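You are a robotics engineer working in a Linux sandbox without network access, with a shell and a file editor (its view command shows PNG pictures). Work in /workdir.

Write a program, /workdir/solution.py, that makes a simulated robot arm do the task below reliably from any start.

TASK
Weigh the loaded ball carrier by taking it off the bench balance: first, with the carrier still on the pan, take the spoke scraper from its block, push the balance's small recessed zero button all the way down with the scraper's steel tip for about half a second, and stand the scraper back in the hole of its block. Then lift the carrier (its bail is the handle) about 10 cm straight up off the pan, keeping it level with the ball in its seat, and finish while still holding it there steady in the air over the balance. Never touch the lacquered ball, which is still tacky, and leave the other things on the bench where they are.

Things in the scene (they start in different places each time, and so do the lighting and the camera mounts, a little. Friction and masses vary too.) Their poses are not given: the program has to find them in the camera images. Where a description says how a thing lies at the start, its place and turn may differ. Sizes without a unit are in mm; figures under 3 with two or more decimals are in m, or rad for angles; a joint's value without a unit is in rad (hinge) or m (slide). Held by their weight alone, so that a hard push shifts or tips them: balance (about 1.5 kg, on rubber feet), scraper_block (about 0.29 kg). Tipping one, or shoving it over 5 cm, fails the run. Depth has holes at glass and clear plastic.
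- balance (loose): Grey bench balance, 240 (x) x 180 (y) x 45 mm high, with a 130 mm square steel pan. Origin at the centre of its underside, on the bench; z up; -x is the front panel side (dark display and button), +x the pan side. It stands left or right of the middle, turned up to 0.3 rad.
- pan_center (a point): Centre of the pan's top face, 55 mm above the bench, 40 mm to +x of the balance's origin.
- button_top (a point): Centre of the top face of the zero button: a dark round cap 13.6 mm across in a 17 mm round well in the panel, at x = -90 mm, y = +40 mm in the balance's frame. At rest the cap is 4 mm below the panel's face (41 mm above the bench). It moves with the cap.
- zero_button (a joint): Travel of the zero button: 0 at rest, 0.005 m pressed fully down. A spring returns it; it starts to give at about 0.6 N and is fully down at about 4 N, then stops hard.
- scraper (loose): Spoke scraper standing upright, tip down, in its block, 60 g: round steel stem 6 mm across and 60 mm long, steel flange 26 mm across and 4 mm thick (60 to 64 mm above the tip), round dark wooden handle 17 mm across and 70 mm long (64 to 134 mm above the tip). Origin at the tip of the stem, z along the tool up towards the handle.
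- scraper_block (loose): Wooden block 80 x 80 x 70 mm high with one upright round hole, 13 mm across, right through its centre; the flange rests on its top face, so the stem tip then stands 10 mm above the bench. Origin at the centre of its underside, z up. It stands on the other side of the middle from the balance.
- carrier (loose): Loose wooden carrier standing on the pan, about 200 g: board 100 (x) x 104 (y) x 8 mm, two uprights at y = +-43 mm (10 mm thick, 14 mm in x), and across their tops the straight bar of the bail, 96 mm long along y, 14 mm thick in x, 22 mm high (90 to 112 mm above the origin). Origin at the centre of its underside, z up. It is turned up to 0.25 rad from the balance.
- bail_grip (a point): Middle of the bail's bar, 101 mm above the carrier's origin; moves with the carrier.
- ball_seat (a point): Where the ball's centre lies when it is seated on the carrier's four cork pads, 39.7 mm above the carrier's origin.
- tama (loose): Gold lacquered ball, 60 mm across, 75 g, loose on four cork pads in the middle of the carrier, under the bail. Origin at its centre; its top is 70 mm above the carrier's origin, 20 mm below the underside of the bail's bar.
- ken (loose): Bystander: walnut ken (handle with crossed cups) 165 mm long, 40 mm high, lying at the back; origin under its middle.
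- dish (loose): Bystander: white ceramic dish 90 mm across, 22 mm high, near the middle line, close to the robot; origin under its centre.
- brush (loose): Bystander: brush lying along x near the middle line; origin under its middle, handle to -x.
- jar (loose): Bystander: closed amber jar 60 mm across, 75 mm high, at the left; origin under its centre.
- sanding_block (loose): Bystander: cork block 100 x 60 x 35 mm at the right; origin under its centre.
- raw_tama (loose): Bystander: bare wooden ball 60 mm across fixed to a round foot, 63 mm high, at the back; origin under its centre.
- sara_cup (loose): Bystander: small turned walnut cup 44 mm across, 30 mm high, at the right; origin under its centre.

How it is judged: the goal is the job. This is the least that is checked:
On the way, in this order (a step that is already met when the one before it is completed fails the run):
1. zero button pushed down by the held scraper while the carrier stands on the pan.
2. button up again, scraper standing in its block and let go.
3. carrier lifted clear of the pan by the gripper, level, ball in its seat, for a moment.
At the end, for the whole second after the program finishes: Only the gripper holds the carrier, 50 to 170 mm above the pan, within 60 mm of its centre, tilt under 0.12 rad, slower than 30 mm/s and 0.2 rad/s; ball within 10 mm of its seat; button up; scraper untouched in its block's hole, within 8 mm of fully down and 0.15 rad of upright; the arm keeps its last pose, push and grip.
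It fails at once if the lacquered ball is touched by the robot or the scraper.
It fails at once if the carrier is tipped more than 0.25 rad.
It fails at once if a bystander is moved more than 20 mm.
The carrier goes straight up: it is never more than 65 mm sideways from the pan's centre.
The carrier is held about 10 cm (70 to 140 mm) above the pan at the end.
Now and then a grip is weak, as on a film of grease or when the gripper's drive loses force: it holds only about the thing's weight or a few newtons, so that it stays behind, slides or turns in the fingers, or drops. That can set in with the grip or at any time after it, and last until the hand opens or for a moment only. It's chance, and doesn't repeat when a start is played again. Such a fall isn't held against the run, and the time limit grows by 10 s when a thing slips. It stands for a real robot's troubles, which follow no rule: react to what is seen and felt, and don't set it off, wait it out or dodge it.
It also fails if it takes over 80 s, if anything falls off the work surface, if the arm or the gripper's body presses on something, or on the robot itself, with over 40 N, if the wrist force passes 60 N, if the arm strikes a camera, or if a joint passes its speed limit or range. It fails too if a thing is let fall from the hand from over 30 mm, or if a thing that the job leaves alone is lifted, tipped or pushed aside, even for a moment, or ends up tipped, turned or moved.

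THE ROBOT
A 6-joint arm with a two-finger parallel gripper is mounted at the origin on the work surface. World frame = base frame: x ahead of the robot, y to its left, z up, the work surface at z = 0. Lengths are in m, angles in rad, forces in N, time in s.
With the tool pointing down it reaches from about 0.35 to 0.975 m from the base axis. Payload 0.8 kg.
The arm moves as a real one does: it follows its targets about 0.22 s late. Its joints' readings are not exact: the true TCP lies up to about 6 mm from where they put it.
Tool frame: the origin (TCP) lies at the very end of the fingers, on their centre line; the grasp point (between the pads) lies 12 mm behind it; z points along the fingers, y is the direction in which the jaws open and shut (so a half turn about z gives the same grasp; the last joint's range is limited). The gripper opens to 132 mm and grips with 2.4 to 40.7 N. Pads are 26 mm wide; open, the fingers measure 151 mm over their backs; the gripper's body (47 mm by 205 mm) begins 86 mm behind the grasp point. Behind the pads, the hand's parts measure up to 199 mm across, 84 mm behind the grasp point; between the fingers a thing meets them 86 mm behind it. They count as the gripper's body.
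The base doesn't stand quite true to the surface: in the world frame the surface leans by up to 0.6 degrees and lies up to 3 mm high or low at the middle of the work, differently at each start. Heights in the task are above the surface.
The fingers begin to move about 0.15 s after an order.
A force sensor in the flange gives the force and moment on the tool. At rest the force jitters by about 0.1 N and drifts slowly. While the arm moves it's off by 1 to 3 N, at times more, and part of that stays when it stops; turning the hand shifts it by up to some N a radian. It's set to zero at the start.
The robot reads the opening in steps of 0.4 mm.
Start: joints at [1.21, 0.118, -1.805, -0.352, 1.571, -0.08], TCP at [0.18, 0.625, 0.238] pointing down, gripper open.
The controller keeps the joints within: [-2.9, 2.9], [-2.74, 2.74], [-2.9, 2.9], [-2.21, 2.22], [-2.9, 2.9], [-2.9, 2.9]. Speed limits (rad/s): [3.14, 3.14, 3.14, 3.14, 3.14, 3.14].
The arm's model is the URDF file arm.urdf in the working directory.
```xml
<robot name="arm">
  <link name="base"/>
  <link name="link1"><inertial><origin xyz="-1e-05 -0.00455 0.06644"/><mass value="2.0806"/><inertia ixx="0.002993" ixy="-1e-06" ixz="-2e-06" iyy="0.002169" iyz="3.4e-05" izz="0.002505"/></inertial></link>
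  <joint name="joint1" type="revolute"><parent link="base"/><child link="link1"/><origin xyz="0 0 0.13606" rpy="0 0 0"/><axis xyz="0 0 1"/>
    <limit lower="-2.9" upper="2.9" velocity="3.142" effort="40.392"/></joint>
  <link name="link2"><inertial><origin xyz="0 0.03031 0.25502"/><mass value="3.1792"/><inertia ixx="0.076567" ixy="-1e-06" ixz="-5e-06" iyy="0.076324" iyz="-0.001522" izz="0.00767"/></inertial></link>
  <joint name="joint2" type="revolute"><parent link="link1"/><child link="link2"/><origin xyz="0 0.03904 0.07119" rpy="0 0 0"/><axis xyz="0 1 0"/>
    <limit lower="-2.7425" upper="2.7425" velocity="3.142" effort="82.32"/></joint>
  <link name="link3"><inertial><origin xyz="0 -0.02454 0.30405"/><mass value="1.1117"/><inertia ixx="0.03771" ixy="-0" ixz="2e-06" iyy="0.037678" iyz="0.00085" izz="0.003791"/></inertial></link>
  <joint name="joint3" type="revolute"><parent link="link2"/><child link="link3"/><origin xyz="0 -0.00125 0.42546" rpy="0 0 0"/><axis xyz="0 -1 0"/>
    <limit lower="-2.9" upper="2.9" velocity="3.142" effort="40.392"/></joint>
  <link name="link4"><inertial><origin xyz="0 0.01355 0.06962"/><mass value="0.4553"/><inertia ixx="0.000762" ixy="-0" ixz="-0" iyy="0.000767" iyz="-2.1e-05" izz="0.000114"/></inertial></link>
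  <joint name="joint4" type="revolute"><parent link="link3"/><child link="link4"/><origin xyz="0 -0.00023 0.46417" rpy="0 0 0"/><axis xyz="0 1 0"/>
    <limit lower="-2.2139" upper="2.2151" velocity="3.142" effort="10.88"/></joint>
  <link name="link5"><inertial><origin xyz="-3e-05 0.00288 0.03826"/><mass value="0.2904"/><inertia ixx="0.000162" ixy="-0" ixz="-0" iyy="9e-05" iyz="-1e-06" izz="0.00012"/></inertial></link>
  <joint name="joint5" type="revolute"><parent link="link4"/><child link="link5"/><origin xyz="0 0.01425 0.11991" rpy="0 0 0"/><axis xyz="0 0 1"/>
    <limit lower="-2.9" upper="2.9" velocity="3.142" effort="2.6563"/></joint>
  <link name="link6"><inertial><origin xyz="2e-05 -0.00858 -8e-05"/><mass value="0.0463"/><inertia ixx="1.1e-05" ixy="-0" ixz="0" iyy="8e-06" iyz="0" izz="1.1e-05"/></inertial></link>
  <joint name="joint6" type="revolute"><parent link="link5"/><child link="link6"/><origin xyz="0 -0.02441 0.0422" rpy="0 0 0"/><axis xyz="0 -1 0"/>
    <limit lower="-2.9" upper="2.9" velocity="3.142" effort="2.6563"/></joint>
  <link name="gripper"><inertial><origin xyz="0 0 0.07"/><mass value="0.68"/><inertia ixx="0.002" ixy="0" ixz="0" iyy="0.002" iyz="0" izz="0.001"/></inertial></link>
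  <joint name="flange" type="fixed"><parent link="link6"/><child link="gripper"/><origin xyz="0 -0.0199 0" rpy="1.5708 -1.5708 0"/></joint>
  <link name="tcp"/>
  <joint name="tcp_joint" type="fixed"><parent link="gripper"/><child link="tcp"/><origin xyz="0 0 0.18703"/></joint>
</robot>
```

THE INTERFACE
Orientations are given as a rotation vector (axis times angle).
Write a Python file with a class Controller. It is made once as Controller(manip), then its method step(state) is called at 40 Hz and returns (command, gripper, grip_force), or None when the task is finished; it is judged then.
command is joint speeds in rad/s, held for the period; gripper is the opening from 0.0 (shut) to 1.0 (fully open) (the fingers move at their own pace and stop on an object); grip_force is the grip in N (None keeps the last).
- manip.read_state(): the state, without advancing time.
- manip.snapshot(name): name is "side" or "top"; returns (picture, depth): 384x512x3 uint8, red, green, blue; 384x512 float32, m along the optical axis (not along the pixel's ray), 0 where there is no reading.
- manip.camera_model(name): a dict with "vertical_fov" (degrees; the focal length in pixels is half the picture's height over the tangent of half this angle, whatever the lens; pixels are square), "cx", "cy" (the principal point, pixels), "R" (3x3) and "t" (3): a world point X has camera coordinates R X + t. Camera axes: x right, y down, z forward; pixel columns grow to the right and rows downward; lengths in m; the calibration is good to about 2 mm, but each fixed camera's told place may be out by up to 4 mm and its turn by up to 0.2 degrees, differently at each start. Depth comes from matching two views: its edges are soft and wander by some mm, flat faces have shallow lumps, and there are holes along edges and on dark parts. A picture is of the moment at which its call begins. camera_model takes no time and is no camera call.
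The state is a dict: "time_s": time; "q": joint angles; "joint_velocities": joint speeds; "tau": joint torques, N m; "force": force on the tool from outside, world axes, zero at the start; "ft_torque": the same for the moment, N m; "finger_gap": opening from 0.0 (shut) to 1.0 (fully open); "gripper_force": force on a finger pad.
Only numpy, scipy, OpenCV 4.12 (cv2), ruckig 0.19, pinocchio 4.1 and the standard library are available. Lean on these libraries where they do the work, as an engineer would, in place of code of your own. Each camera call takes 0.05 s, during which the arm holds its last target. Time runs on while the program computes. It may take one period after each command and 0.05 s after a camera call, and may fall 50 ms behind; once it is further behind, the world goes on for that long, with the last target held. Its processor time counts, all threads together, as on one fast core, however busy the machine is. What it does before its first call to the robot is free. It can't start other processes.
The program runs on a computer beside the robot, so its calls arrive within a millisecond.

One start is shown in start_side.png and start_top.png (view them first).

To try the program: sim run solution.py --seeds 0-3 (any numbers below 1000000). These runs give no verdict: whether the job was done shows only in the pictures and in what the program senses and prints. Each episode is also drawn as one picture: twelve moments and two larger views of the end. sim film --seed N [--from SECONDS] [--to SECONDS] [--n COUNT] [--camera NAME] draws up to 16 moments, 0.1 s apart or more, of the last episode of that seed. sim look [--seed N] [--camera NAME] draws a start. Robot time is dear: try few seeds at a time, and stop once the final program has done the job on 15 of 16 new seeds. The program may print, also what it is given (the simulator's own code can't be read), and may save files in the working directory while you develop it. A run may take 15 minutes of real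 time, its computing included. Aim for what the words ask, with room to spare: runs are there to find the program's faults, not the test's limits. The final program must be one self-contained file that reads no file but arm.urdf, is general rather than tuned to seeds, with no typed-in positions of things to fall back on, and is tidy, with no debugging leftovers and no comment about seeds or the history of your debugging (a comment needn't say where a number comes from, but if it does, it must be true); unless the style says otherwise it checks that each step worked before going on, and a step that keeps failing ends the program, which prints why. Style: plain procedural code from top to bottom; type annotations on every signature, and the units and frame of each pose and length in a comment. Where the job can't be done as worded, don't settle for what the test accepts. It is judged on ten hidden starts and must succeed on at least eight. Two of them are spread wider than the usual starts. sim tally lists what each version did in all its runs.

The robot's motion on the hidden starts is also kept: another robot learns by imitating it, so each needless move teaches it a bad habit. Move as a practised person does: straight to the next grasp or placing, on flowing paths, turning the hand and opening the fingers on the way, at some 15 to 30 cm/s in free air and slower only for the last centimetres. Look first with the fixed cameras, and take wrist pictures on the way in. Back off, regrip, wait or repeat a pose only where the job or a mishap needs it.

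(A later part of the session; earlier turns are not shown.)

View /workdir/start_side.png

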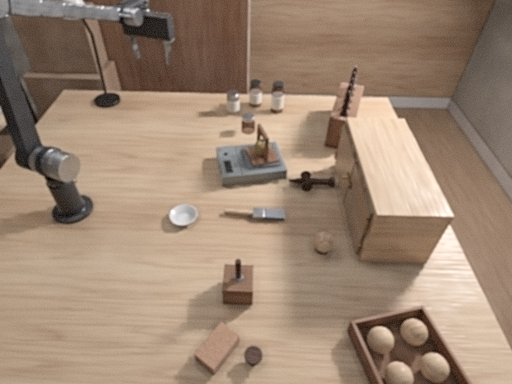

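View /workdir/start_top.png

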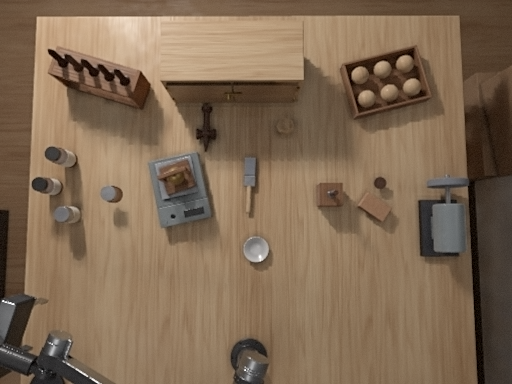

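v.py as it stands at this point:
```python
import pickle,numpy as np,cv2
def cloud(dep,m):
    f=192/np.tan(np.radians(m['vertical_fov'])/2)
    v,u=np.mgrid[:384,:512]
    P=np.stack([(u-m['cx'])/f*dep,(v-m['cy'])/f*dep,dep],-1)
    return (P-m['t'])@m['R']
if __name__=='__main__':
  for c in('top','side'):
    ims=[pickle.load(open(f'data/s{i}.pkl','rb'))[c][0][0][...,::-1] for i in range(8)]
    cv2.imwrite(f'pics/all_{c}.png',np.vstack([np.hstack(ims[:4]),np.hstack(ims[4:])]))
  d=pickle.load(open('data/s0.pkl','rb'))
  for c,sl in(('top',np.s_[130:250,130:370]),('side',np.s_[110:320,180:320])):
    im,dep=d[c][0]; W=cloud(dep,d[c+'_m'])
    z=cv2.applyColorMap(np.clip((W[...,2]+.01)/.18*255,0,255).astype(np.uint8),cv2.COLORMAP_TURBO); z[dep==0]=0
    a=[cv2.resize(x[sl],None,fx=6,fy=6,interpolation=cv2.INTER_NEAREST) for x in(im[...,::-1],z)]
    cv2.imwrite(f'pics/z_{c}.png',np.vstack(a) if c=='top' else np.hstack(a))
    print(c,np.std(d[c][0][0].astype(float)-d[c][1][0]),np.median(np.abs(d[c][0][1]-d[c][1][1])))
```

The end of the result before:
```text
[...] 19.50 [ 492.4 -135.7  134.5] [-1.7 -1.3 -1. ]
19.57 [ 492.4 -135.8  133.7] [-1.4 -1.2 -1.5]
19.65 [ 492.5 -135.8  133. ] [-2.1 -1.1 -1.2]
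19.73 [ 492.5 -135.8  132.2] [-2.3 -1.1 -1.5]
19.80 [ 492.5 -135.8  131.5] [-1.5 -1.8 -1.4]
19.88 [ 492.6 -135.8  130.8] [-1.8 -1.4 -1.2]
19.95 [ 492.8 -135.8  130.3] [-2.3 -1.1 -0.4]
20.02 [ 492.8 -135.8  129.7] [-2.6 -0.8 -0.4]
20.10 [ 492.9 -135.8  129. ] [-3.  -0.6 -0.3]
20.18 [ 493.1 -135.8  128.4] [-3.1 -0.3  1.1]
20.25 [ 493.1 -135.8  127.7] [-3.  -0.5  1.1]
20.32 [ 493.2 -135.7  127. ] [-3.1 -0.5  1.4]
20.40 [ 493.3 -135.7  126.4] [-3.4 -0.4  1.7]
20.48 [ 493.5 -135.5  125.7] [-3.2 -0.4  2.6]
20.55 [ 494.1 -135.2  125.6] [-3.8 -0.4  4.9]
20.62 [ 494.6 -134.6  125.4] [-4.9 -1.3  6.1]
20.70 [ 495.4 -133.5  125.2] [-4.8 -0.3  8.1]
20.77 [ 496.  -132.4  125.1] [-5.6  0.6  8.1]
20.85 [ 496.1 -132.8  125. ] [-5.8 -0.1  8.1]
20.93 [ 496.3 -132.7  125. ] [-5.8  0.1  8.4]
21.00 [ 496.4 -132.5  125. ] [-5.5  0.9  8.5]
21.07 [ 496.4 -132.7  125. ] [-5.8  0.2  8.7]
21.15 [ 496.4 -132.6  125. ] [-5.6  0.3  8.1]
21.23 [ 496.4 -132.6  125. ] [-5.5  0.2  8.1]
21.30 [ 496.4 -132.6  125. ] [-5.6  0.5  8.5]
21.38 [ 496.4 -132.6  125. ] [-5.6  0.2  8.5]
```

```bash
cd /workdir; cat > solution.py <<'E'
"""Zero a bench balance with the spoke scraper, then lift the ball carrier off its pan.

Lengths are in m, angles in rad, forces in N and times in s. Three frames are used:
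  arm frame    the base frame as the joint readings and the URDF give it;
  scene frame  the base frame as the cameras give it, some mm off the arm frame;
  tool frame   origin at the TCP, z along the fingers, y along the jaws' travel.
The gripper's body is located in the pictures before each fine move, which gives the
shift from the arm frame to the scene frame at that place.
"""

from collections import deque
from dataclasses import dataclass, field, replace
from typing import Any, Callable, Generator

import cv2
import numpy as np
import pinocchio as pin
import ruckig
from scipy import ndimage
from scipy.optimize import least_squares

Array = np.ndarray
Steps = Generator[None, None, Any]  # a routine that yields once per control period

# Robot
PERIOD = 0.025
START_JOINTS = np.array([1.21, 0.118, -1.805, -0.352, 1.571, -0.08])
JOINT_SPEED = 2.2  # rad/s
WRIST_RANGE = 2.8  # usable range of the last joint
FULL_OPENING = 0.132
WORK_OPENING = 0.054
GRIP_FORCE = 32.0
PAD_CENTRE = 0.012  # behind the TCP
TRAVEL_SPEED = 0.30  # m/s
NEAR_SPEED = 0.15  # m/s
TURN_SPEED = 1.2  # rad/s
ACCELERATION = 0.7  # m/s^2
JERK = 5.0  # m/s^3
# Visible outline of the gripper's body and of its grey lid, two corners each, tool frame
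BODY = np.array([[-0.0225, -0.100, -0.185], [0.0225, 0.100, -0.106]])
LID = np.array([[-0.0192, -0.098, -0.185], [0.0192, 0.098, -0.185]])

# Things: heights above the bench
PANEL_HEIGHT = 0.045
BUTTON_DOWN_HEIGHT = 0.036
PAN_HEIGHT = 0.055
BLOCK_HEIGHT = 0.070
STANDING_TIP_HEIGHT = 0.010
BUTTON_ON_BALANCE = np.array([-0.090, 0.040, 0.0])  # balance frame
PAN_ON_BALANCE = np.array([0.040, 0.0, 0.0])  # balance frame
HANDLE_WIDTH = 0.017
BAIL_WIDTH = 0.014

# Plan
SCRAPER_GRIP = 0.072  # TCP above the scraper's tip
BAIL_GRIP = 0.090  # TCP above the carrier's underside
CRUISE_HEIGHT = 0.205  # empty hand's TCP above the bench, clear of the bail and the handle
BUTTON_LOOK_HEIGHT = 0.100  # held tip above the bench, before the descent to the button
HOLE_LOOK_HEIGHT = 0.115  # held tip above the bench, over the block
CARRIER_LIFT = 0.100
PRESS_FORCE = 7.0
PRESS_TIME = 0.35  # at full force; building and easing the push add to it
TRIES = 4
NUDGES = (0.0, 0.004, -0.004, 0.008, -0.008)  # along scene y, where the side camera sees least

# Height map of the bench, scene frame
MAP_CORNER = np.array([0.2, -0.6])
MAP_CELL = 0.004
MAP_SHAPE = (175, 300)

X_AXIS, Y_AXIS, UP = np.eye(3)
CIRCLE = np.array([[np.cos(a), np.sin(a), 0.0] for a in np.arange(16) * np.pi / 8])
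CUBE = np.array([[i, j, k] for i in (0, 1) for j in (0, 1) for k in (0, 1)], dtype=float)
EDGE_SOFTNESS = 0.9  # pixels

MODEL = pin.buildModelFromUrdf("arm.urdf")
DATA = MODEL.createData()
TCP = MODEL.getFrameId("tcp")


class Failure(Exception):
    """The job cannot go on; the message says why."""


class Dropped(Exception):
    """The scraper is no longer between the fingers."""


@dataclass
class Camera:
    name: str
    focal: float  # pixels
    centre: Array  # pixels
    rotation: Array  # scene frame to camera frame
    translation: Array  # m, camera frame
    background: Array = field(default_factory=lambda: np.zeros(0))  # picture without hand and scraper


@dataclass
class Scene:
    """What the cameras have found; all in m and rad, scene frame."""

    top: Camera
    side: Camera
    bench: Array  # (a, b, c) of the surface z = a x + b y + c
    heights: Array  # height map at the start, above the bench
    balance: Array  # x, y, yaw
    button: Array  # x, y
    carrier: Array  # x, y, yaw
    hole: Array  # x, y of the block's hole


@dataclass
class Hold:
    """How the scraper sits in the hand, tool frame."""

    tip: Array  # m
    axis: Array  # unit vector from the tip towards the handle


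@dataclass
class Rig:
    """The robot's latest readings and what it is being told to do."""

    manip: Any
    state: dict
    joints: Array  # rad, the servo's target
    position: Array  # m, wanted TCP, arm frame
    rotation: Array  # wanted tool orientation, arm frame
    opening: float = FULL_OPENING  # m
    shift: Array = field(default_factory=lambda: np.zeros(3))  # m, scene frame minus arm frame
    lifts: deque = field(default_factory=lambda: deque(maxlen=8))  # N, latest upward forces


# ---------------------------------------------------------------- geometry


def turn(yaw: float) -> Array:
    return pin.exp3(UP * yaw)


def pointing_down(yaw: float) -> Array:
    """Tool orientation with the fingers down and the jaws travelling at `yaw` from x."""
    return turn(yaw) @ np.column_stack([Y_AXIS, X_AXIS, -UP])


def on_bench(bench: Array, place: Array, height: float) -> Array:
    """The point `height` above the bench at `place` (x, y, ...), scene frame."""
    return np.array([place[0], place[1], bench[:2] @ place[:2] + bench[2] + height])


def box(origin: Array, rotation: Array, corners: Any) -> Array:
    """Vertices of a box given by two opposite corners in the frame (origin, rotation)."""
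    low, high = np.asarray(corners)
    return origin + (low + CUBE * (high - low)) @ rotation.T


def rod(origin: Array, width: float, start: float = 0.0, end: float = 0.0, axis: Array = UP) -> Array:
    """Vertices of a cylinder that runs from `start` to `end` along `axis` from `origin`."""
    ring = CIRCLE @ pin.Quaternion.FromTwoVectors(UP, axis).matrix().T * width / 2
    return origin + np.vstack([ring + axis * start, ring + axis * end])


def scraper_solids(tip: Array, axis: Array = UP) -> list[Array]:
    """Handle, flange and stem, in the order in which they hide each other from above."""
    return [
        rod(tip, 0.015, 0.064, 0.131, axis),
        rod(tip, 0.026, 0.060, 0.064, axis),
        rod(tip, 0.006, 0.0, 0.060, axis),
    ]


def block_solid(bench: Array, pose: Array) -> Array:
    return box(on_bench(bench, pose, 0.0), turn(pose[2]), [(-0.04, -0.04, 0.0), (0.04, 0.04, BLOCK_HEIGHT)])


def carrier_solids(origin: Array, yaw: float) -> list[Array]:
    """Bar, both uprights and board."""
    parts = [
        [(-0.007, -0.048, 0.090), (0.007, 0.048, 0.112)],
        [(-0.007, -0.048, 0.008), (0.007, -0.038, 0.090)],
        [(-0.007, 0.038, 0.008), (0.007, 0.048, 0.090)],
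        [(-0.050, -0.052, 0.0), (0.050, 0.052, 0.008)],
    ]
    return [box(origin, turn(yaw), corners) for corners in parts]


def tool_pose(joints: Array) -> tuple[Array, Array]:
    """TCP position and tool orientation, arm frame."""
    pin.framesForwardKinematics(MODEL, DATA, joints)
    pose = DATA.oMf[TCP]
    return pose.translation.copy(), pose.rotation.copy()


def solve_joints(joints: Array, position: Array, rotation: Array) -> Array:
    """The joint angles nearest to `joints` that give this tool pose (arm frame)."""
    for _ in range(40):
        now, facing = tool_pose(joints)
        error = np.r_[position - now, pin.log3(rotation @ facing.T)]
        if np.abs(error).max() < 1e-6:
            break
        jacobian = pin.computeFrameJacobian(MODEL, DATA, joints, TCP, pin.LOCAL_WORLD_ALIGNED)
        change = np.linalg.solve(jacobian.T @ jacobian + 1e-6 * np.eye(6), jacobian.T @ error)
        joints = joints + change / max(1.0, np.abs(change).max() / 0.3)
    return joints


# ---------------------------------------------------------------- fitting solids to pictures


def make_camera(manip: Any, name: str) -> Camera:
    model = manip.camera_model(name)
    focal = 192.0 / np.tan(np.radians(model["vertical_fov"]) / 2)
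    return Camera(name, focal, np.array([model["cx"], model["cy"]]), np.array(model["R"]), np.array(model["t"]))


def project(camera: Camera, points: Array) -> Array:
    """Pixel (column, row) of points in the scene frame."""
    local = points @ camera.rotation.T + camera.translation
    return camera.focal * local[..., :2] / local[..., 2:] + camera.centre


def point_cloud(camera: Camera, depth: Array) -> Array:
    """All depth readings as points in the scene frame."""
    rows, columns = np.nonzero(depth)
    rays = np.c_[(np.c_[columns, rows] - camera.centre) / camera.focal, np.ones(len(rows))]
    return (rays * depth[rows, columns, None] - camera.translation) @ camera.rotation


def inset(camera: Camera, solid: Array, pixels: Array) -> Array:
    """How many pixels inside the outline of a convex solid each pixel lies (negative outside)."""
    hull = cv2.convexHull(project(camera, solid).astype(np.float32))[:, 0].astype(float)
    edges = np.roll(hull, -1, axis=0) - hull
    lengths = np.hypot(*edges.T)
    real = lengths > 1e-2
    normals = edges[real, ::-1] * (-1, 1) / lengths[real, None]
    return (normals @ pixels.T - (hull[real] * normals).sum(axis=1)[:, None]).min(axis=0)


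def pixels_on(camera: Camera, solid: Array, margin: float = 0.0) -> Array:
    """The pixels (column, row) within a convex solid's outline, widened by `margin` pixels."""
    outline = project(camera, solid)
    low = np.maximum(outline.min(axis=0) - margin, 0).astype(int)
    high = np.minimum(outline.max(axis=0) + margin + 2, (512, 384)).astype(int)
    pixels = np.mgrid[low[0]:high[0], low[1]:high[1]].reshape(2, -1).T
    return pixels[inset(camera, solid, pixels) > -margin]


def coverage(camera: Camera, solids: list[Array], pixels: Array) -> Array:
    """Each pixel's share of each solid (given front to back) and, last, of the background."""
    shares, free = [], np.ones(len(pixels))
    for solid in solids:
        cover = 0.5 + 0.5 * np.tanh(inset(camera, solid, pixels) / EDGE_SOFTNESS)
        shares.append(cover * free)
        free = free * (1 - cover)
    return np.column_stack(shares + [free])


def unexplained(shares: Array, values: Array) -> Array:
    """What is left of `values` once each layer has been given its best flat colour."""
    normal = shares.T @ shares + 1e-3 * np.eye(shares.shape[1])
    return values - shares @ np.linalg.solve(normal, shares.T @ values)


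def misfit_on_plain(camera: Camera, picture: Array, solids: list[Array], pixels: Array) -> Array:
    """Residual of flat-coloured solids in front of a flat-coloured background."""
    values = picture[pixels[:, 1], pixels[:, 0]].astype(float)
    return unexplained(coverage(camera, solids, pixels), values).ravel()


def misfit_on_background(camera: Camera, picture: Array, solids: list[Array], pixels: Array) -> Array:
    """Residual of flat-coloured solids in front of the known background, at any brightness."""
    shares = coverage(camera, solids, pixels)
    behind = shares[:, -1:] * camera.background[pixels[:, 1], pixels[:, 0]]
    seen, behind = np.hsplit(unexplained(shares[:, :-1], np.c_[picture[pixels[:, 1], pixels[:, 0]], behind]), 2)
    return (seen - behind * (seen * behind).sum() / (behind * behind).sum()).ravel()


def best_of(misfit: Callable[[Array], Array], candidates: Any) -> Array:
    return np.array(min(candidates, key=lambda candidate: np.sum(misfit(np.array(candidate)) ** 2)))


def refine(misfit: Callable[[Array], Array], guess: Array, scale: Any = 0.002) -> Array:
    """Robust least squares from `guess`; `scale` is a small step in each parameter."""
    result = least_squares(
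        lambda steps: misfit(guess + (steps - 1) * scale), np.ones(len(guess)),
        diff_step=0.05, loss="soft_l1", f_scale=10.0, max_nfev=8, xtol=2e-2, ftol=1e-3,
    )
    return guess + (result.x - 1) * scale


def grid(reach: float, count: int) -> list[Array]:
    steps = np.linspace(-reach, reach, count)
    return [np.array([a, b]) for a in steps for b in steps]


def tint(picture: Array) -> Array:
    """Colour with the brightness divided out, so that shadows hardly show."""
    colour = picture.astype(float) + 1
    return 765 * colour / colour.sum(axis=2, keepdims=True)


# ---------------------------------------------------------------- finding the things


def fit_bench(cloud: Array) -> Array:
    points = cloud[::7]
    points = points[(np.abs(points - (0.525, 0.0, 0.0)) < (0.275, 0.45, 0.03)).all(axis=1)]
    design = np.c_[points[:, :2], np.ones(len(points))]
    flat = np.ones(len(points), dtype=bool)
    for _ in range(4):
        bench = np.linalg.lstsq(design[flat], points[flat, 2], rcond=None)[0]
        flat = np.abs(design @ bench - points[:, 2]) < 0.008
    return bench


def height_map(cloud: Array, bench: Array) -> Array:
    """Height above the bench of each map cell; holes take their nearest neighbour's."""
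    cells = np.round((cloud[:, :2] - MAP_CORNER) / MAP_CELL).astype(int)
    inside = ((cells >= 0) & (cells < MAP_SHAPE)).all(axis=1)
    above = cloud[inside, 2] - cloud[inside, :2] @ bench[:2] - bench[2]
    heights = np.full(MAP_SHAPE, -1.0, dtype=np.float32)
    np.maximum.at(heights, tuple(cells[inside].T), above.astype(np.float32))
    nearest = ndimage.distance_transform_edt(heights < -0.5, return_distances=False, return_indices=True)
    return heights[tuple(nearest)]


def find_box(heights: Array, name: str, size: tuple, core: tuple, yaws: Array) -> Array:
    """Rough x, y, yaw of a box of `size` with a raised square `core` (x, half width, height)."""
    reach = int((np.hypot(*size[:2]) / 2 + 0.025) / MAP_CELL)
    x, y = np.mgrid[-reach:reach + 1, -reach:reach + 1] * MAP_CELL
    capped = np.minimum(heights, np.float32(core[2]))
    matches = []
    for yaw in yaws:
        along, across = x * np.cos(yaw) + y * np.sin(yaw), y * np.cos(yaw) - x * np.sin(yaw)
        outside = np.maximum(np.abs(along) - size[0] / 2, np.abs(across) - size[1] / 2)
        shape = size[2] * np.clip(0.5 - outside / 0.012, 0, 1)
        shape[np.maximum(np.abs(along - core[0]), np.abs(across)) < core[1]] = core[2]
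        mask = (outside < 0.018).astype(np.float32)
        errors = cv2.matchTemplate(capped, shape.astype(np.float32), cv2.TM_SQDIFF, mask=mask) / mask.sum()
        cell = np.array(np.unravel_index(errors.argmin(), errors.shape))
        matches.append((errors.min(), *(MAP_CORNER + (cell + reach) * MAP_CELL), yaw))
    error, *pose = min(matches)
    if error > (0.35 * size[2]) ** 2:
        raise Failure(f"the {name} is not to be seen on the bench")
    return np.array(pose)


def find_spot(camera: Camera, picture: Array, name: str, guess: Array, width: float, reach: float) -> Array:
    """Centre of a dark level disc within `reach` of `guess` and at its height, scene frame."""
    def disc(offset: Array) -> Array:
        return rod(guess + np.r_[offset, 0.0], width)

    def misfit(offset: Array) -> Array:
        return misfit_on_plain(camera, picture, [disc(offset)], pixels)

    def darkness(offset: Array) -> float:
        share = coverage(camera, [disc(offset)], pixels)[:, 0]
        grey = picture[pixels[:, 1], pixels[:, 0]].mean(axis=1)
        return 1 - np.average(grey, weights=share) / np.median(grey)

    pixels = pixels_on(camera, rod(guess, width + 2 * reach))
    offset = max(grid(reach, 7), key=darkness)
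    pixels = pixels_on(camera, rod(guess + np.r_[offset, 0.0], width + 0.018))
    offset = refine(misfit, offset)
    if darkness(offset) < 0.06:
        raise Failure(f"the {name} is not to be seen in the {camera.name} picture")
    return guess + np.r_[offset, 0.0]


def find_block(top: Camera, picture: Array, bench: Array, rough: Array) -> Array:
    """x, y, yaw of the block with the scraper standing in it, scene frame."""
    colours = tint(picture)
    pixels = pixels_on(top, block_solid(bench, rough), 5.0)

    def misfit(pose: Array) -> Array:
        scraper = scraper_solids(on_bench(bench, pose, STANDING_TIP_HEIGHT))[:2]
        return misfit_on_plain(top, colours, scraper + [block_solid(bench, pose)], pixels)

    return refine(misfit, rough, np.array([0.002, 0.002, 0.04]))


def find_standing_scraper(side: Camera, picture: Array, bench: Array, place: Array) -> Array | None:
    """x, y (scene frame) of the scraper standing near `place`, with x as the side camera sees it."""
    tip = on_bench(bench, place, STANDING_TIP_HEIGHT)

    def solids(offset: Array) -> list[Array]:
        return scraper_solids(tip + (offset[0], 0.0, offset[1]))[:2]

    def misfit(offset: Array) -> Array:
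        return misfit_on_plain(side, picture, solids(offset), pixels)

    def darkness(offset: Array) -> float:
        grey = picture[pixels[:, 1], pixels[:, 0]].mean(axis=1)
        return 1 - np.average(grey, weights=coverage(side, solids(offset), pixels)[:, 0]) / np.median(grey)

    pixels = pixels_on(side, rod(tip, 0.050, 0.062, 0.130))
    offset = max((np.array([x, 0.0]) for x in np.linspace(-0.014, 0.014, 11)), key=darkness)
    pixels = pixels_on(side, rod(tip + offset[0] * X_AXIS, 0.034, 0.062, 0.130))
    offset = refine(misfit, offset)
    if darkness(offset) < 0.2:
        return None
    return place[:2] + (offset[0], 0.0)


def find_carrier(top: Camera, picture: Array, bench: Array, balance: Array) -> Array:
    """x, y, yaw (scene frame) of the carrier: warm wood on the grey pan."""
    pan = on_bench(bench, balance[:2] + (turn(balance[2]) @ PAN_ON_BALANCE)[:2], PAN_HEIGHT)
    pixels = pixels_on(top, box(pan, turn(balance[2]), [(-0.072, -0.082, -0.005), (0.072, 0.082, -0.005)]))
    colours = tint(picture)[pixels[:, 1], pixels[:, 0]]
    warmth = np.clip(colours[:, 0] - colours[:, 2], 0, 100)

    def misfit(pose: Array) -> Array:
        free = coverage(top, carrier_solids(on_bench(bench, pose, PAN_HEIGHT), pose[2]), pixels)[:, -1]
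        return unexplained(np.c_[free, 1 - free], warmth)

    pose = best_of(misfit, [(*pan[:2], balance[2] + yaw) for yaw in np.linspace(-0.4, 0.4, 7)])
    for _ in range(2):
        pose = refine(misfit, pose, np.array([0.002, 0.002, 0.04]))
    if misfit(pose).std() > 0.6 * warmth.std():
        raise Failure("the carrier is not to be seen standing on the pan")
    return pose


def paint_out(camera: Camera, picture: Array, solid: Array) -> Array:
    """The picture with a solid replaced by the colours around it."""
    mask = np.zeros(picture.shape[:2], dtype=np.uint8)
    mask[tuple(pixels_on(camera, solid, 2.0).T[::-1])] = 1
    return cv2.inpaint(np.ascontiguousarray(picture), mask, 2, cv2.INPAINT_NS)


def survey(manip: Any) -> Scene:
    """Find everything from one picture of each camera, and make the two agree on the button."""
    top, side = make_camera(manip, "top"), make_camera(manip, "side")
    top_picture, depth = manip.snapshot("top")
    side_picture, _ = manip.snapshot("side")
    cloud = point_cloud(top, depth)
    bench = fit_bench(cloud)
    heights = height_map(cloud, bench)

    balance = find_box(heights, "balance", (0.24, 0.18, PANEL_HEIGHT), (0.04, 0.06, 0.062), np.arange(-10, 11) * 0.06)
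    guess = on_bench(bench, balance[:2] + (turn(balance[2]) @ BUTTON_ON_BALANCE)[:2], PANEL_HEIGHT - 0.001)
    button = find_spot(top, top_picture, "button", guess, 0.016, 0.015)
    seen = find_spot(side, side_picture, "button", button, 0.016, 0.021)
    side = replace(side, translation=side.translation + side.rotation @ (seen - button))
    carrier = find_carrier(top, top_picture, bench, balance)

    rough = find_box(heights, "block", (0.08, 0.08, BLOCK_HEIGHT), (0.0, 0.008, 0.1), np.arange(8) * np.pi / 16)
    hole = find_standing_scraper(side, side_picture, bench, find_block(top, top_picture, bench, rough))
    if hole is None:
        raise Failure("the scraper is not to be seen standing in its block")
    standing = rod(on_bench(bench, hole, STANDING_TIP_HEIGHT), 0.026, 0.060, 0.136)
    top.background = paint_out(top, top_picture, standing)
    side.background = paint_out(side, side_picture, standing)
    return Scene(top, side, bench, heights, balance, button[:2], carrier, hole)


# ---------------------------------------------------------------- finding the hand and what it holds


def take_picture(rig: Rig, camera: Camera) -> tuple[Array, Array]:
    """A picture and the joint angles at its moment."""
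    joints = np.array(rig.manip.read_state()["q"])
    return rig.manip.snapshot(camera.name)[0], joints


def body_pixels(camera: Camera, joints: Array, shift: Array, band: float) -> Array:
    """Pixels along the outline of the gripper's body, less those that wrist or fingers may cover."""
    position, rotation = tool_pose(joints)
    position += shift
    ball = np.vstack([CIRCLE, np.roll(CIRCLE, 1, axis=1), np.roll(CIRCLE, 2, axis=1)])
    forearm = np.vstack([DATA.oMi[4].translation + 0.040 * ball, DATA.oMi[6].translation + 0.032 * ball]) + shift
    hidden = [forearm, rod(position, 0.06, 0.187, 0.257, -rotation[:, 2])]
    body = box(position, rotation, BODY)
    pixels = pixels_on(camera, body, band)
    keep = inset(camera, body, pixels) < band
    if camera.name == "top":
        keep |= np.abs(inset(camera, box(position, rotation, LID), pixels)) < band
    else:
        hidden.append(box(position, rotation, [(-0.03, -0.12, -0.21), (0.03, 0.12, -0.177)]))
        hidden.append(box(position, rotation, [(-0.03, -0.062, -0.125), (0.03, 0.062, -0.08)]))
    for solid in hidden:
        keep &= inset(camera, solid, pixels) < -1
    return pixels[keep]


def locate_hand(rig: Rig, scene: Scene, top_shot: tuple, side_shot: tuple) -> None:
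    """Renew `rig.shift`: y from the top picture, then x and z from the side picture."""
    def fit(camera: Camera, shot: tuple, parts: list[Array], free: list[int], shift: Array, band: float) -> Array:
        picture, joints = shot
        position, rotation = tool_pose(joints)
        pixels = body_pixels(camera, joints, shift, band)
        axes = np.eye(3)[free]

        def misfit(offset: Array) -> Array:
            solids = [box(position + shift + offset @ axes, rotation, part) for part in parts]
            return misfit_on_background(camera, picture, solids, pixels)

        return shift + refine(misfit, np.zeros(2)) @ axes

    shift = rig.shift
    for band in (3.0,) if shift.any() else (6.0, 3.0):
        shift = fit(scene.top, top_shot, [LID, BODY], [0, 1], shift, band)
        shift = fit(scene.side, side_shot, [BODY], [0, 2], shift, band)
    if np.linalg.norm(shift) > 0.03:
        raise Failure("the hand is not where the cameras should see it")
    rig.shift = shift


def measure_hold(rig: Rig, scene: Scene, hold: Hold, shot: tuple) -> Array:
    """How far the scraper lies from `hold` in a side picture: m along x, and m down its own axis."""
    picture, joints = shot
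    position, rotation = tool_pose(joints)
    tip, axis = position + rig.shift + rotation @ hold.tip, rotation @ hold.axis
    pads = [
        box(position + rig.shift, rotation, [(-0.013, side * 0.008, -0.10), (0.013, side * 0.030, 0.0)])
        for side in (-1, 1)
    ]

    def visible(solid: Array) -> Array:
        near = pixels_on(scene.side, solid)
        return near[np.all([inset(scene.side, pad, near) < 0 for pad in pads], axis=0)]

    def misfit(offset: Array) -> Array:
        solids = scraper_solids(tip + offset[0] * X_AXIS - offset[1] * axis, axis)
        return misfit_on_background(scene.side, picture, solids, pixels)

    grip = -hold.tip @ hold.axis
    pixels = visible(rod(tip, 0.034, grip - 0.136, grip + 0.066, axis))
    offset = best_of(misfit, [(0.0, grip_now - grip) for grip_now in np.arange(0.064, 0.132, 0.004)])
    pixels = visible(rod(tip - offset[1] * axis, 0.034, 0.0, 0.130, axis))
    return refine(misfit, offset)


def review_hold(rig: Rig, scene: Scene, hold: Hold, shot: tuple) -> float:
    """Correct `hold` by a side picture; returns how far the scraper has slid down in the fingers."""
    if finger_gap(rig) < HANDLE_WIDTH / 2:
        raise Dropped
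    sideways, slide = measure_hold(rig, scene, hold, shot)
    slide = slide if abs(slide) > 0.004 else 0.0
    hold.tip = hold.tip + tool_pose(shot[1])[1].T @ (sideways * X_AXIS) - slide * hold.axis
    return slide


# ---------------------------------------------------------------- moving


def finger_gap(rig: Rig) -> float:
    return rig.state["finger_gap"] * FULL_OPENING


def upward_force(rig: Rig, samples: int = 3) -> float:
    return float(np.mean(list(rig.lifts)[-samples:]))


def wait(seconds: float) -> Steps:
    for _ in range(round(seconds / PERIOD)):
        yield


def settle(rig: Rig, tolerance: float = 0.003) -> Steps:
    """Let the lagging arm come within `tolerance` of its target."""
    for _ in range(round(0.8 / PERIOD)):
        if np.linalg.norm(tool_pose(rig.state["q"])[0] - rig.position) < tolerance:
            return
        yield


def ease(share: float) -> float:
    share = min(max(share, 0.0), 1.0)
    return share * share * (3 - 2 * share)


def stroke(length: float, speed: float) -> Array:
    """Distance covered after each period of a jerk-limited move from rest to rest."""
    request, trajectory = ruckig.InputParameter(1), ruckig.Trajectory(1)
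    request.target_position = [length]
    request.max_velocity, request.max_acceleration, request.max_jerk = [speed], [ACCELERATION], [JERK]
    ruckig.Ruckig(1).calculate(request, trajectory)
    times = np.arange(1, np.ceil(trajectory.duration / PERIOD) + 2) * PERIOD
    return np.array([trajectory.at_time(min(time, trajectory.duration))[0][0] for time in times])


def move(rig: Rig, legs: list[tuple[Array, float, float]], rotation: Array | None = None) -> Steps:
    """Take the TCP along straight legs of (goal in the scene frame, speed, blend).

    Each leg sets in when the one before has `blend` m left, which rounds the corner.
    The hand turns to `rotation` during the longest leg.
    """
    first_rotation = rig.rotation
    twist = np.zeros(3) if rotation is None else pin.log3(rotation @ first_rotation.T)
    corners = [rig.position] + [goal - rig.shift for goal, _, _ in legs]
    spans = np.diff(corners, axis=0)
    lengths = np.maximum(np.linalg.norm(spans, axis=1), 1e-6)
    longest = int(lengths.argmax())
    schedule, start = [], 0
    for index, (_, speed, blend) in enumerate(legs):
        if index == longest and twist.any():
            speed = min(speed, lengths[index] * TURN_SPEED / np.linalg.norm(twist))
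        covered = stroke(lengths[index], speed)
        schedule.append((start + np.arange(len(covered)), covered / lengths[index]))
        start += int(np.searchsorted(covered, lengths[index] - blend - 1e-9))
    for tick in range(max(ticks[-1] for ticks, _ in schedule)):
        shares = np.array([np.interp(tick, ticks, done, left=0.0) for ticks, done in schedule])
        rig.position = corners[0] + shares @ spans
        rig.rotation = pin.exp3(twist * shares[longest]) @ first_rotation
        yield


def lower(rig: Rig, goal: Array, slow: tuple[float, float, float], stop_force: float) -> Steps:
    """Descend to `goal` (TCP, scene frame), drawing level with it early; True if something resists.

    `slow` is (upper z, lower z, speed) of the stretch in which a contact is expected.
    """
    start, end = rig.position.copy(), goal - rig.shift
    upper, bottom = slow[0] - rig.shift[2], slow[1] - rig.shift[2]
    speed, time = 0.0, 0.0
    while rig.position[2] > end[2]:
        if upward_force(rig) > stop_force:
            return True
        z = rig.position[2]
        from_slow = max(z - upper, bottom - z, 0.0)
        speed = min(
            speed + ACCELERATION * PERIOD, NEAR_SPEED,
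            np.sqrt(slow[2] ** 2 + ACCELERATION * from_slow), np.sqrt(0.005 ** 2 + ACCELERATION * (z - end[2])),
        )
        time += PERIOD
        level = start[:2] + (end - start)[:2] * ease(time / 0.35)
        rig.position = np.r_[level, max(z - speed * PERIOD, end[2])]
        yield
    return False


def grasp_rotation(rig: Rig, goal: Array, rotation: Array) -> Array:
    """`rotation` or its half turn about the fingers: the nearer one that the last joint can reach."""
    options = [rotation, rotation @ turn(np.pi)]
    options.sort(key=lambda option: np.linalg.norm(pin.log3(option @ rig.rotation.T)))
    reachable = abs(solve_joints(rig.joints, goal - rig.shift, options[0])[5]) < WRIST_RANGE
    return options[0] if reachable else options[1]


def close_on(rig: Rig, width: float) -> Steps:
    """Shut the fingers; True if they hold something of this width firmly."""
    rig.opening = 0.0
    firm = 0
    for _ in range(round(1.0 / PERIOD)):
        yield
        firm = firm + 1 if rig.state["gripper_force"] > 0.7 * GRIP_FORCE else 0
        if firm >= 4:
            return abs(finger_gap(rig) - width) < 0.004
    return False


def let_go(rig: Rig) -> Steps:
    rig.opening = WORK_OPENING
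    for _ in range(round(1.0 / PERIOD)):
        yield
        if finger_gap(rig) > WORK_OPENING - 0.012:
            return
    raise Failure("the fingers do not open")


def straight_up(rig: Rig, z: float) -> Array:
    """The point at height `z` over the wanted TCP, scene frame."""
    return np.r_[(rig.position + rig.shift)[:2], z]


def tcp_for_tip(rig: Rig, hold: Hold, tip: Array) -> Array:
    """Where the TCP must be for the held scraper's tip to be at `tip`, scene frame."""
    return tip - rig.rotation @ hold.tip


def tip_height(rig: Rig, scene: Scene, hold: Hold) -> float:
    """Height of the held scraper's tip above the bench, by the joint readings."""
    position, rotation = tool_pose(rig.state["q"])
    tip = position + rig.shift + rotation @ hold.tip
    return tip[2] - on_bench(scene.bench, tip, 0.0)[2]


def way_round_carrier(scene: Scene, start: Array, end: Array) -> list[tuple[Array, float, float]]:
    """A leg past the balance's front if the straight way (scene frame) comes near the bail."""
    line = (np.linspace(start, end, 60)[:, :2] - scene.carrier[:2]) @ turn(scene.carrier[2])[:2, :2]
    if np.hypot(line[:, 0], np.maximum(np.abs(line[:, 1]) - 0.05, 0.0)).min() > 0.075:
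        return []
    towards_block = np.sign(scene.hole[1] - scene.balance[1])
    corner = scene.balance[:2] + turn(scene.balance[2])[:2, :2] @ (-0.075, 0.085 * towards_block)
    return [(np.r_[corner, (start[2] + end[2]) / 2], TRAVEL_SPEED, 0.085)]


# ---------------------------------------------------------------- the job


def grip_scraper(rig: Rig, scene: Scene) -> Steps:
    """From just above the grip, centre the hand on the standing scraper and shut it; a Hold or None."""
    yield from settle(rig)
    top_shot, side_shot = take_picture(rig, scene.top), take_picture(rig, scene.side)
    locate_hand(rig, scene, top_shot, side_shot)
    tip = on_bench(scene.bench, scene.hole, STANDING_TIP_HEIGHT)
    yield from move(rig, [(tip + SCRAPER_GRIP * UP, NEAR_SPEED, 0.0)])
    yield from wait(0.1)
    if not (yield from close_on(rig, HANDLE_WIDTH)):
        return None
    position, rotation = tool_pose(rig.state["q"])
    return Hold(rotation.T @ (tip - position - rig.shift), rotation.T @ UP)


def take_scraper(rig: Rig, scene: Scene) -> Steps:
    """Draw the scraper out of its block; returns its Hold."""
    rig.opening = WORK_OPENING
    for _ in range(TRIES):
        look = on_bench(scene.bench, scene.hole, STANDING_TIP_HEIGHT + SCRAPER_GRIP + 0.030)
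        legs = [(look, NEAR_SPEED, 0.0)]
        if np.linalg.norm((look - rig.position - rig.shift)[:2]) > 0.02:
            legs.insert(0, (on_bench(scene.bench, scene.hole, CRUISE_HEIGHT), TRAVEL_SPEED, 0.045))
        yield from move(rig, legs, grasp_rotation(rig, look, pointing_down(0.0)))
        hold = yield from grip_scraper(rig, scene)
        if hold is not None:
            seated = rig.position + rig.shift
            yield from move(rig, [(seated + (HOLE_LOOK_HEIGHT - STANDING_TIP_HEIGHT) * UP, TRAVEL_SPEED, 0.0)])
            shot = take_picture(rig, scene.side)
            if finger_gap(rig) < HANDLE_WIDTH / 2:
                raise Dropped
            slide = measure_hold(rig, scene, hold, shot)[1]
            if slide < 0.010:
                return hold
            print(f"the scraper slid {slide * 1000:.0f} mm in the fingers: setting it back for a new grip")
            hold.tip = hold.tip - slide * hold.axis
            yield from stand_scraper(rig, scene, hold)
        else:
            print("no firm grip on the scraper: gripping again")
            yield from let_go(rig)
    raise Failure("the scraper cannot be gripped firmly")


def push_down(rig: Rig, scene: Scene, hold: Hold, place: Array) -> Steps:
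    """Press with the tip at `place` (x, y, scene frame); True if it went as deep as the pressed button."""
    free = upward_force(rig, 8)
    panel = tcp_for_tip(rig, hold, on_bench(scene.bench, place, PANEL_HEIGHT))
    slack = -hold.tip @ hold.axis - 0.064  # it can slide up until its flange meets the fingertips
    deepest = panel - (0.024 + slack) * UP
    if not (yield from lower(rig, deepest, (panel[2] + 0.005, deepest[2], 0.016), free + 4.0)):
        return False
    held = 0.0
    for _ in range(round(2.5 / PERIOD)):
        force = upward_force(rig) - free
        held += PERIOD if force > PRESS_FORCE - 1.5 else 0.0
        if held > PRESS_TIME - 0.1:
            review_hold(rig, scene, hold, take_picture(rig, scene.side))
            return tip_height(rig, scene, hold) < (PANEL_HEIGHT + BUTTON_DOWN_HEIGHT) / 2
        rig.position = rig.position - UP * np.clip(0.002 * (PRESS_FORCE - force), -0.01, 0.01) * PERIOD
        yield
    return False


def press_button(rig: Rig, scene: Scene, hold: Hold) -> Steps:
    """Carry the scraper to the balance and push the zero button down; ends with the tip on it."""
    above = tcp_for_tip(rig, hold, on_bench(scene.bench, scene.button, BUTTON_LOOK_HEIGHT))
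    yield from move(rig, way_round_carrier(scene, rig.position + rig.shift, above) + [(above, TRAVEL_SPEED, 0.0)])
    for attempt, nudge in enumerate(NUDGES):
        yield from settle(rig)
        top_shot, side_shot = take_picture(rig, scene.top), take_picture(rig, scene.side)
        if attempt == 0:
            # The empty hole shows where the stem stood more sharply than the standing scraper did.
            guess = on_bench(scene.bench, scene.hole, BLOCK_HEIGHT)
            error = find_spot(scene.top, top_shot[0], "block's hole", guess, 0.013, 0.012)[1] - scene.hole[1]
            scene.hole[1] += error
            hold.tip = hold.tip + rig.rotation.T @ (error * Y_AXIS)
            scene.block_shift = rig.shift
        locate_hand(rig, scene, top_shot, side_shot)
        review_hold(rig, scene, hold, side_shot)
        if (yield from push_down(rig, scene, hold, scene.button + (0.0, nudge))):
            return
        print("the button did not go down: aiming again")
        above = tcp_for_tip(rig, hold, on_bench(scene.bench, scene.button, PANEL_HEIGHT + 0.025))
        yield from move(rig, [(straight_up(rig, above[2]), NEAR_SPEED, 0.0)])
    raise Failure("the zero button cannot be pushed down")


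def carry_to_block(rig: Rig, scene: Scene, hold: Hold) -> Steps:
    above = tcp_for_tip(rig, hold, on_bench(scene.bench, scene.hole, HOLE_LOOK_HEIGHT))
    risen = straight_up(rig, above[2])
    legs = [(risen, TRAVEL_SPEED, 0.035), *way_round_carrier(scene, risen, above), (above, TRAVEL_SPEED, 0.0)]
    yield from move(rig, legs)


def stand_scraper(rig: Rig, scene: Scene, hold: Hold) -> Steps:
    """From above the block, put the stem down the hole and let go."""
    for nudge in NUDGES:
        yield from settle(rig)
        top_shot, side_shot = take_picture(rig, scene.top), take_picture(rig, scene.side)
        locate_hand(rig, scene, top_shot, side_shot)
        review_hold(rig, scene, hold, side_shot)
        rim = on_bench(scene.bench, scene.hole, BLOCK_HEIGHT)
        seen = find_spot(scene.side, side_shot[0], "block's hole", rim, 0.013, 0.009)
        scene.hole[0] = seen[0]
        entry = tcp_for_tip(rig, hold, on_bench(scene.bench, scene.hole + (0.0, nudge), BLOCK_HEIGHT))
        seated = entry - (BLOCK_HEIGHT - STANDING_TIP_HEIGHT - 0.001) * UP
        stop_force = upward_force(rig, 8) + 4.0
        blocked = yield from lower(rig, seated, (entry[2] + 0.004, entry[2] - 0.012, 0.03), stop_force)
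        if not blocked or tip_height(rig, scene, hold) < STANDING_TIP_HEIGHT + 0.020:
            yield from wait(0.15)
            yield from let_go(rig)
            place = find_standing_scraper(scene.side, take_picture(rig, scene.side)[0], scene.bench, scene.hole)
            if place is None:
                raise Dropped
            scene.hole = place
            return
        print("the stem missed the hole: aiming again")
        yield from move(rig, [(straight_up(rig, entry[2] + 0.025), NEAR_SPEED, 0.0)])
    raise Failure("the scraper's stem does not go into the hole")


def lift_carrier(rig: Rig, scene: Scene) -> Steps:
    grip = on_bench(scene.bench, scene.carrier, PAN_HEIGHT + BAIL_GRIP)
    above = on_bench(scene.bench, scene.carrier, CRUISE_HEIGHT)
    rig.shift = scene.balance_shift
    legs = [(straight_up(rig, above[2]), TRAVEL_SPEED, 0.040), (above, TRAVEL_SPEED, 0.030), (grip, NEAR_SPEED, 0.0)]
    yield from move(rig, legs, grasp_rotation(rig, grip, pointing_down(scene.carrier[2])))
    yield from wait(0.15)
    yield from close_on(rig, BAIL_WIDTH)
    take_picture(rig, scene.side)
    yield from move(rig, [(grip + CARRIER_LIFT * UP, 0.10, 0.0)])
    yield from settle(rig, 0.002)
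    take_picture(rig, scene.side)
    take_picture(rig, scene.top)


def job(rig: Rig) -> Steps:
    scene = survey(rig.manip)
    hold = yield from take_scraper(rig, scene)
    yield from press_button(rig, scene, hold)
    scene.balance_shift = rig.shift
    yield from carry_to_block(rig, scene, hold)
    yield from stand_scraper(rig, scene, hold)
    yield from lift_carrier(rig, scene)


class Controller:
    """Runs `job` one period at a time and turns its wanted tool pose into joint speeds."""

    def __init__(self, manip: Any) -> None:
        cv2.setNumThreads(1)
        self.rig = Rig(manip, {}, START_JOINTS.copy(), *tool_pose(START_JOINTS))
        self.steps = job(self.rig)

    def step(self, state: dict) -> tuple[Array, float, float] | None:
        rig = self.rig
        rig.state = state
        rig.lifts.append(state["force"][2])
        try:
            next(self.steps)
        except StopIteration:
            return None
        except (Failure, Dropped) as failure:
            print(f"giving up: {failure!r}")
            return None
        speeds = (solve_joints(rig.joints, rig.position, rig.rotation) - rig.joints) / PERIOD
        speeds /= max(1.0, np.abs(speeds).max() / JOINT_SPEED)
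        rig.joints = rig.joints + speeds * PERIOD
        return speeds, rig.opening / FULL_OPENING, GRIP_FORCE
E
cat > devtail.py <<'E'

# ---- development recorder
import pickle, time as _t, functools
np.set_printoptions(suppress=True, precision=1, linewidth=200)
REC={'log':[],'shots':[],'calls':[]}
NOW=[0.]
class Spy:
    def __init__(s,m): s.m=m
    def read_state(s): return s.m.read_state()
    def camera_model(s,n): REC[n]=s.m.camera_model(n); return REC[n]
    def snapshot(s,n):
        st=s.m.read_state(); r=s.m.snapshot(n); REC['shots'].append((n,st,r[0],r[1])); return r
def _trace(name,show):
    f=globals()[name]
    def g(*a,**k):
        t=_t.process_time(); r=f(*a,**k); t=_t.process_time()-t
        print('%5.1f %s %s (%d ms)'%(NOW[0],name,show(a,r),t*1000)); return r
    globals()[name]=g
_trace('survey',lambda a,r:('bal',r.balance*1000,'car',r.carrier*1000,'hole',r.hole*1000))
_trace('locate_hand',lambda a,r:a[0].shift*1000)
_trace('measure_hold',lambda a,r:(REC['calls'].append((len(REC['shots'])-1,a[0].shift.copy(),a[2].tip.copy(),a[2].axis.copy())),r*1000,a[2].tip*1000)[1:])
_trace('find_spot',lambda a,r:(a[0].name,a[2],(r-a[3])[:2]*1000))
_trace('find_standing_scraper',lambda a,r:None if r is None else (r-a[3][:2])*1000)
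_trace('tip_height',lambda a,r:'%.1f'%(r*1000))
_C=Controller
class Controller(_C):
    def __init__(s,m): super().__init__(Spy(m))
    def step(s,st):
        NOW[0]=st['time_s']; r=super().step(st)
        if 'MEDDLE' in globals() and r is not None: r=MEDDLE(s,st,r)
        REC['log'].append(dict(st,pos=s.rig.position.copy(),cmd=r,shift=s.rig.shift.copy()))
        if r is None:
            fn='data/r_%d.pkl'%(_t.time_ns()//1000%10**11); pickle.dump(REC,open(fn,'wb')); print(fn)
        return r
E
cat > off.py <<'E'
import pickle,sys,time,numpy as np, solution as S
np.set_printoptions(suppress=True, precision=1, linewidth=200)
class M:
    def __init__(s,d,k=0): s.d=d;s.k=k
    def camera_model(s,n): return s.d[n+'_m']
    def snapshot(s,n): return s.d[n][s.k]
for i in range(8):
  for k in (0,1):
    t=time.process_time(); sc=S.survey(M(pickle.load(open(f'data/s{i}.pkl','rb')),k))
    print(i,sc.balance*1000,sc.button*1000,sc.carrier*1000,sc.hole*1000,round(time.process_time()-t,2))
E
OMP_NUM_THREADS=1 python3 off.py
```

```text
0 [ 456.  184. -300.] [379.3 249. ] [ 501.4  174.3 -108.4] [ 574.5 -118.4] 0.4
0 [ 452.  188. -300.] [379.2 249.1] [ 501.3  174.3 -116.7] [ 574.7 -118.1] 0.34
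1 [ 584. -144.  240.] [ 484.4 -129.7] [ 612.3 -130.9  195.1] [493.2 154.5] 0.35
1 [ 580. -144.  300.] [ 484.5 -129.7] [ 612.4 -130.8  200.2] [493.2 154.4] 0.27
2 [ 460.  132. -240.] [385.4 191.7] [ 503.3  119.4 -277.2] [ 629.2 -230.9] 0.32
2 [ 464.  132. -240.] [385.3 191.7] [ 503.3  119.6 -276.7] [ 629.  -230.6] 0.32
3 [ 572. -220.   60.] [ 478.7 -181.3] [ 604.8 -218.4   20. ] [452.1 122.2] 0.32
3 [ 572. -220.   60.] [ 478.7 -181.2] [ 604.8 -218.5   15.5] [452.  122.3] 0.3
4 [ 576.  332. -240.] [497.8 396.4] [ 615.9  329.4 -288.1] [ 524.2 -124. ] 0.31
4 [ 576.  336. -240.] [497.9 396.6] [ 616.   329.6 -287.8] [ 524.1 -123.9] 0.31
5 [ 548. -248. -120.] [ 465.1 -192.5] [ 596.  -248.5 -161.5] [504.1 311.8] 0.34
5 [ 548. -248. -120.] [ 465.2 -192.4] [ 595.9 -248.5 -158.5] [504.  312.2] 0.34
6 [ 572.  140. -120.] [485.7 185.7] [ 607.2  127.4 -338.6] [ 586.7 -235.4] 0.34
6 [ 572.  140. -120.] [485.7 185.7] [ 607.2  127.4 -339.2] [ 586.8 -235.4] 0.33
7 [ 552. -172. -180.] [ 468.4 -113. ] [ 589.  -177.9 -285.9] [631.4 228.5] 0.35
7 [ 552. -168. -180.] [ 468.4 -113. ] [ 589.  -177.8 -285.3] [631.4 228.4] 0.35
```

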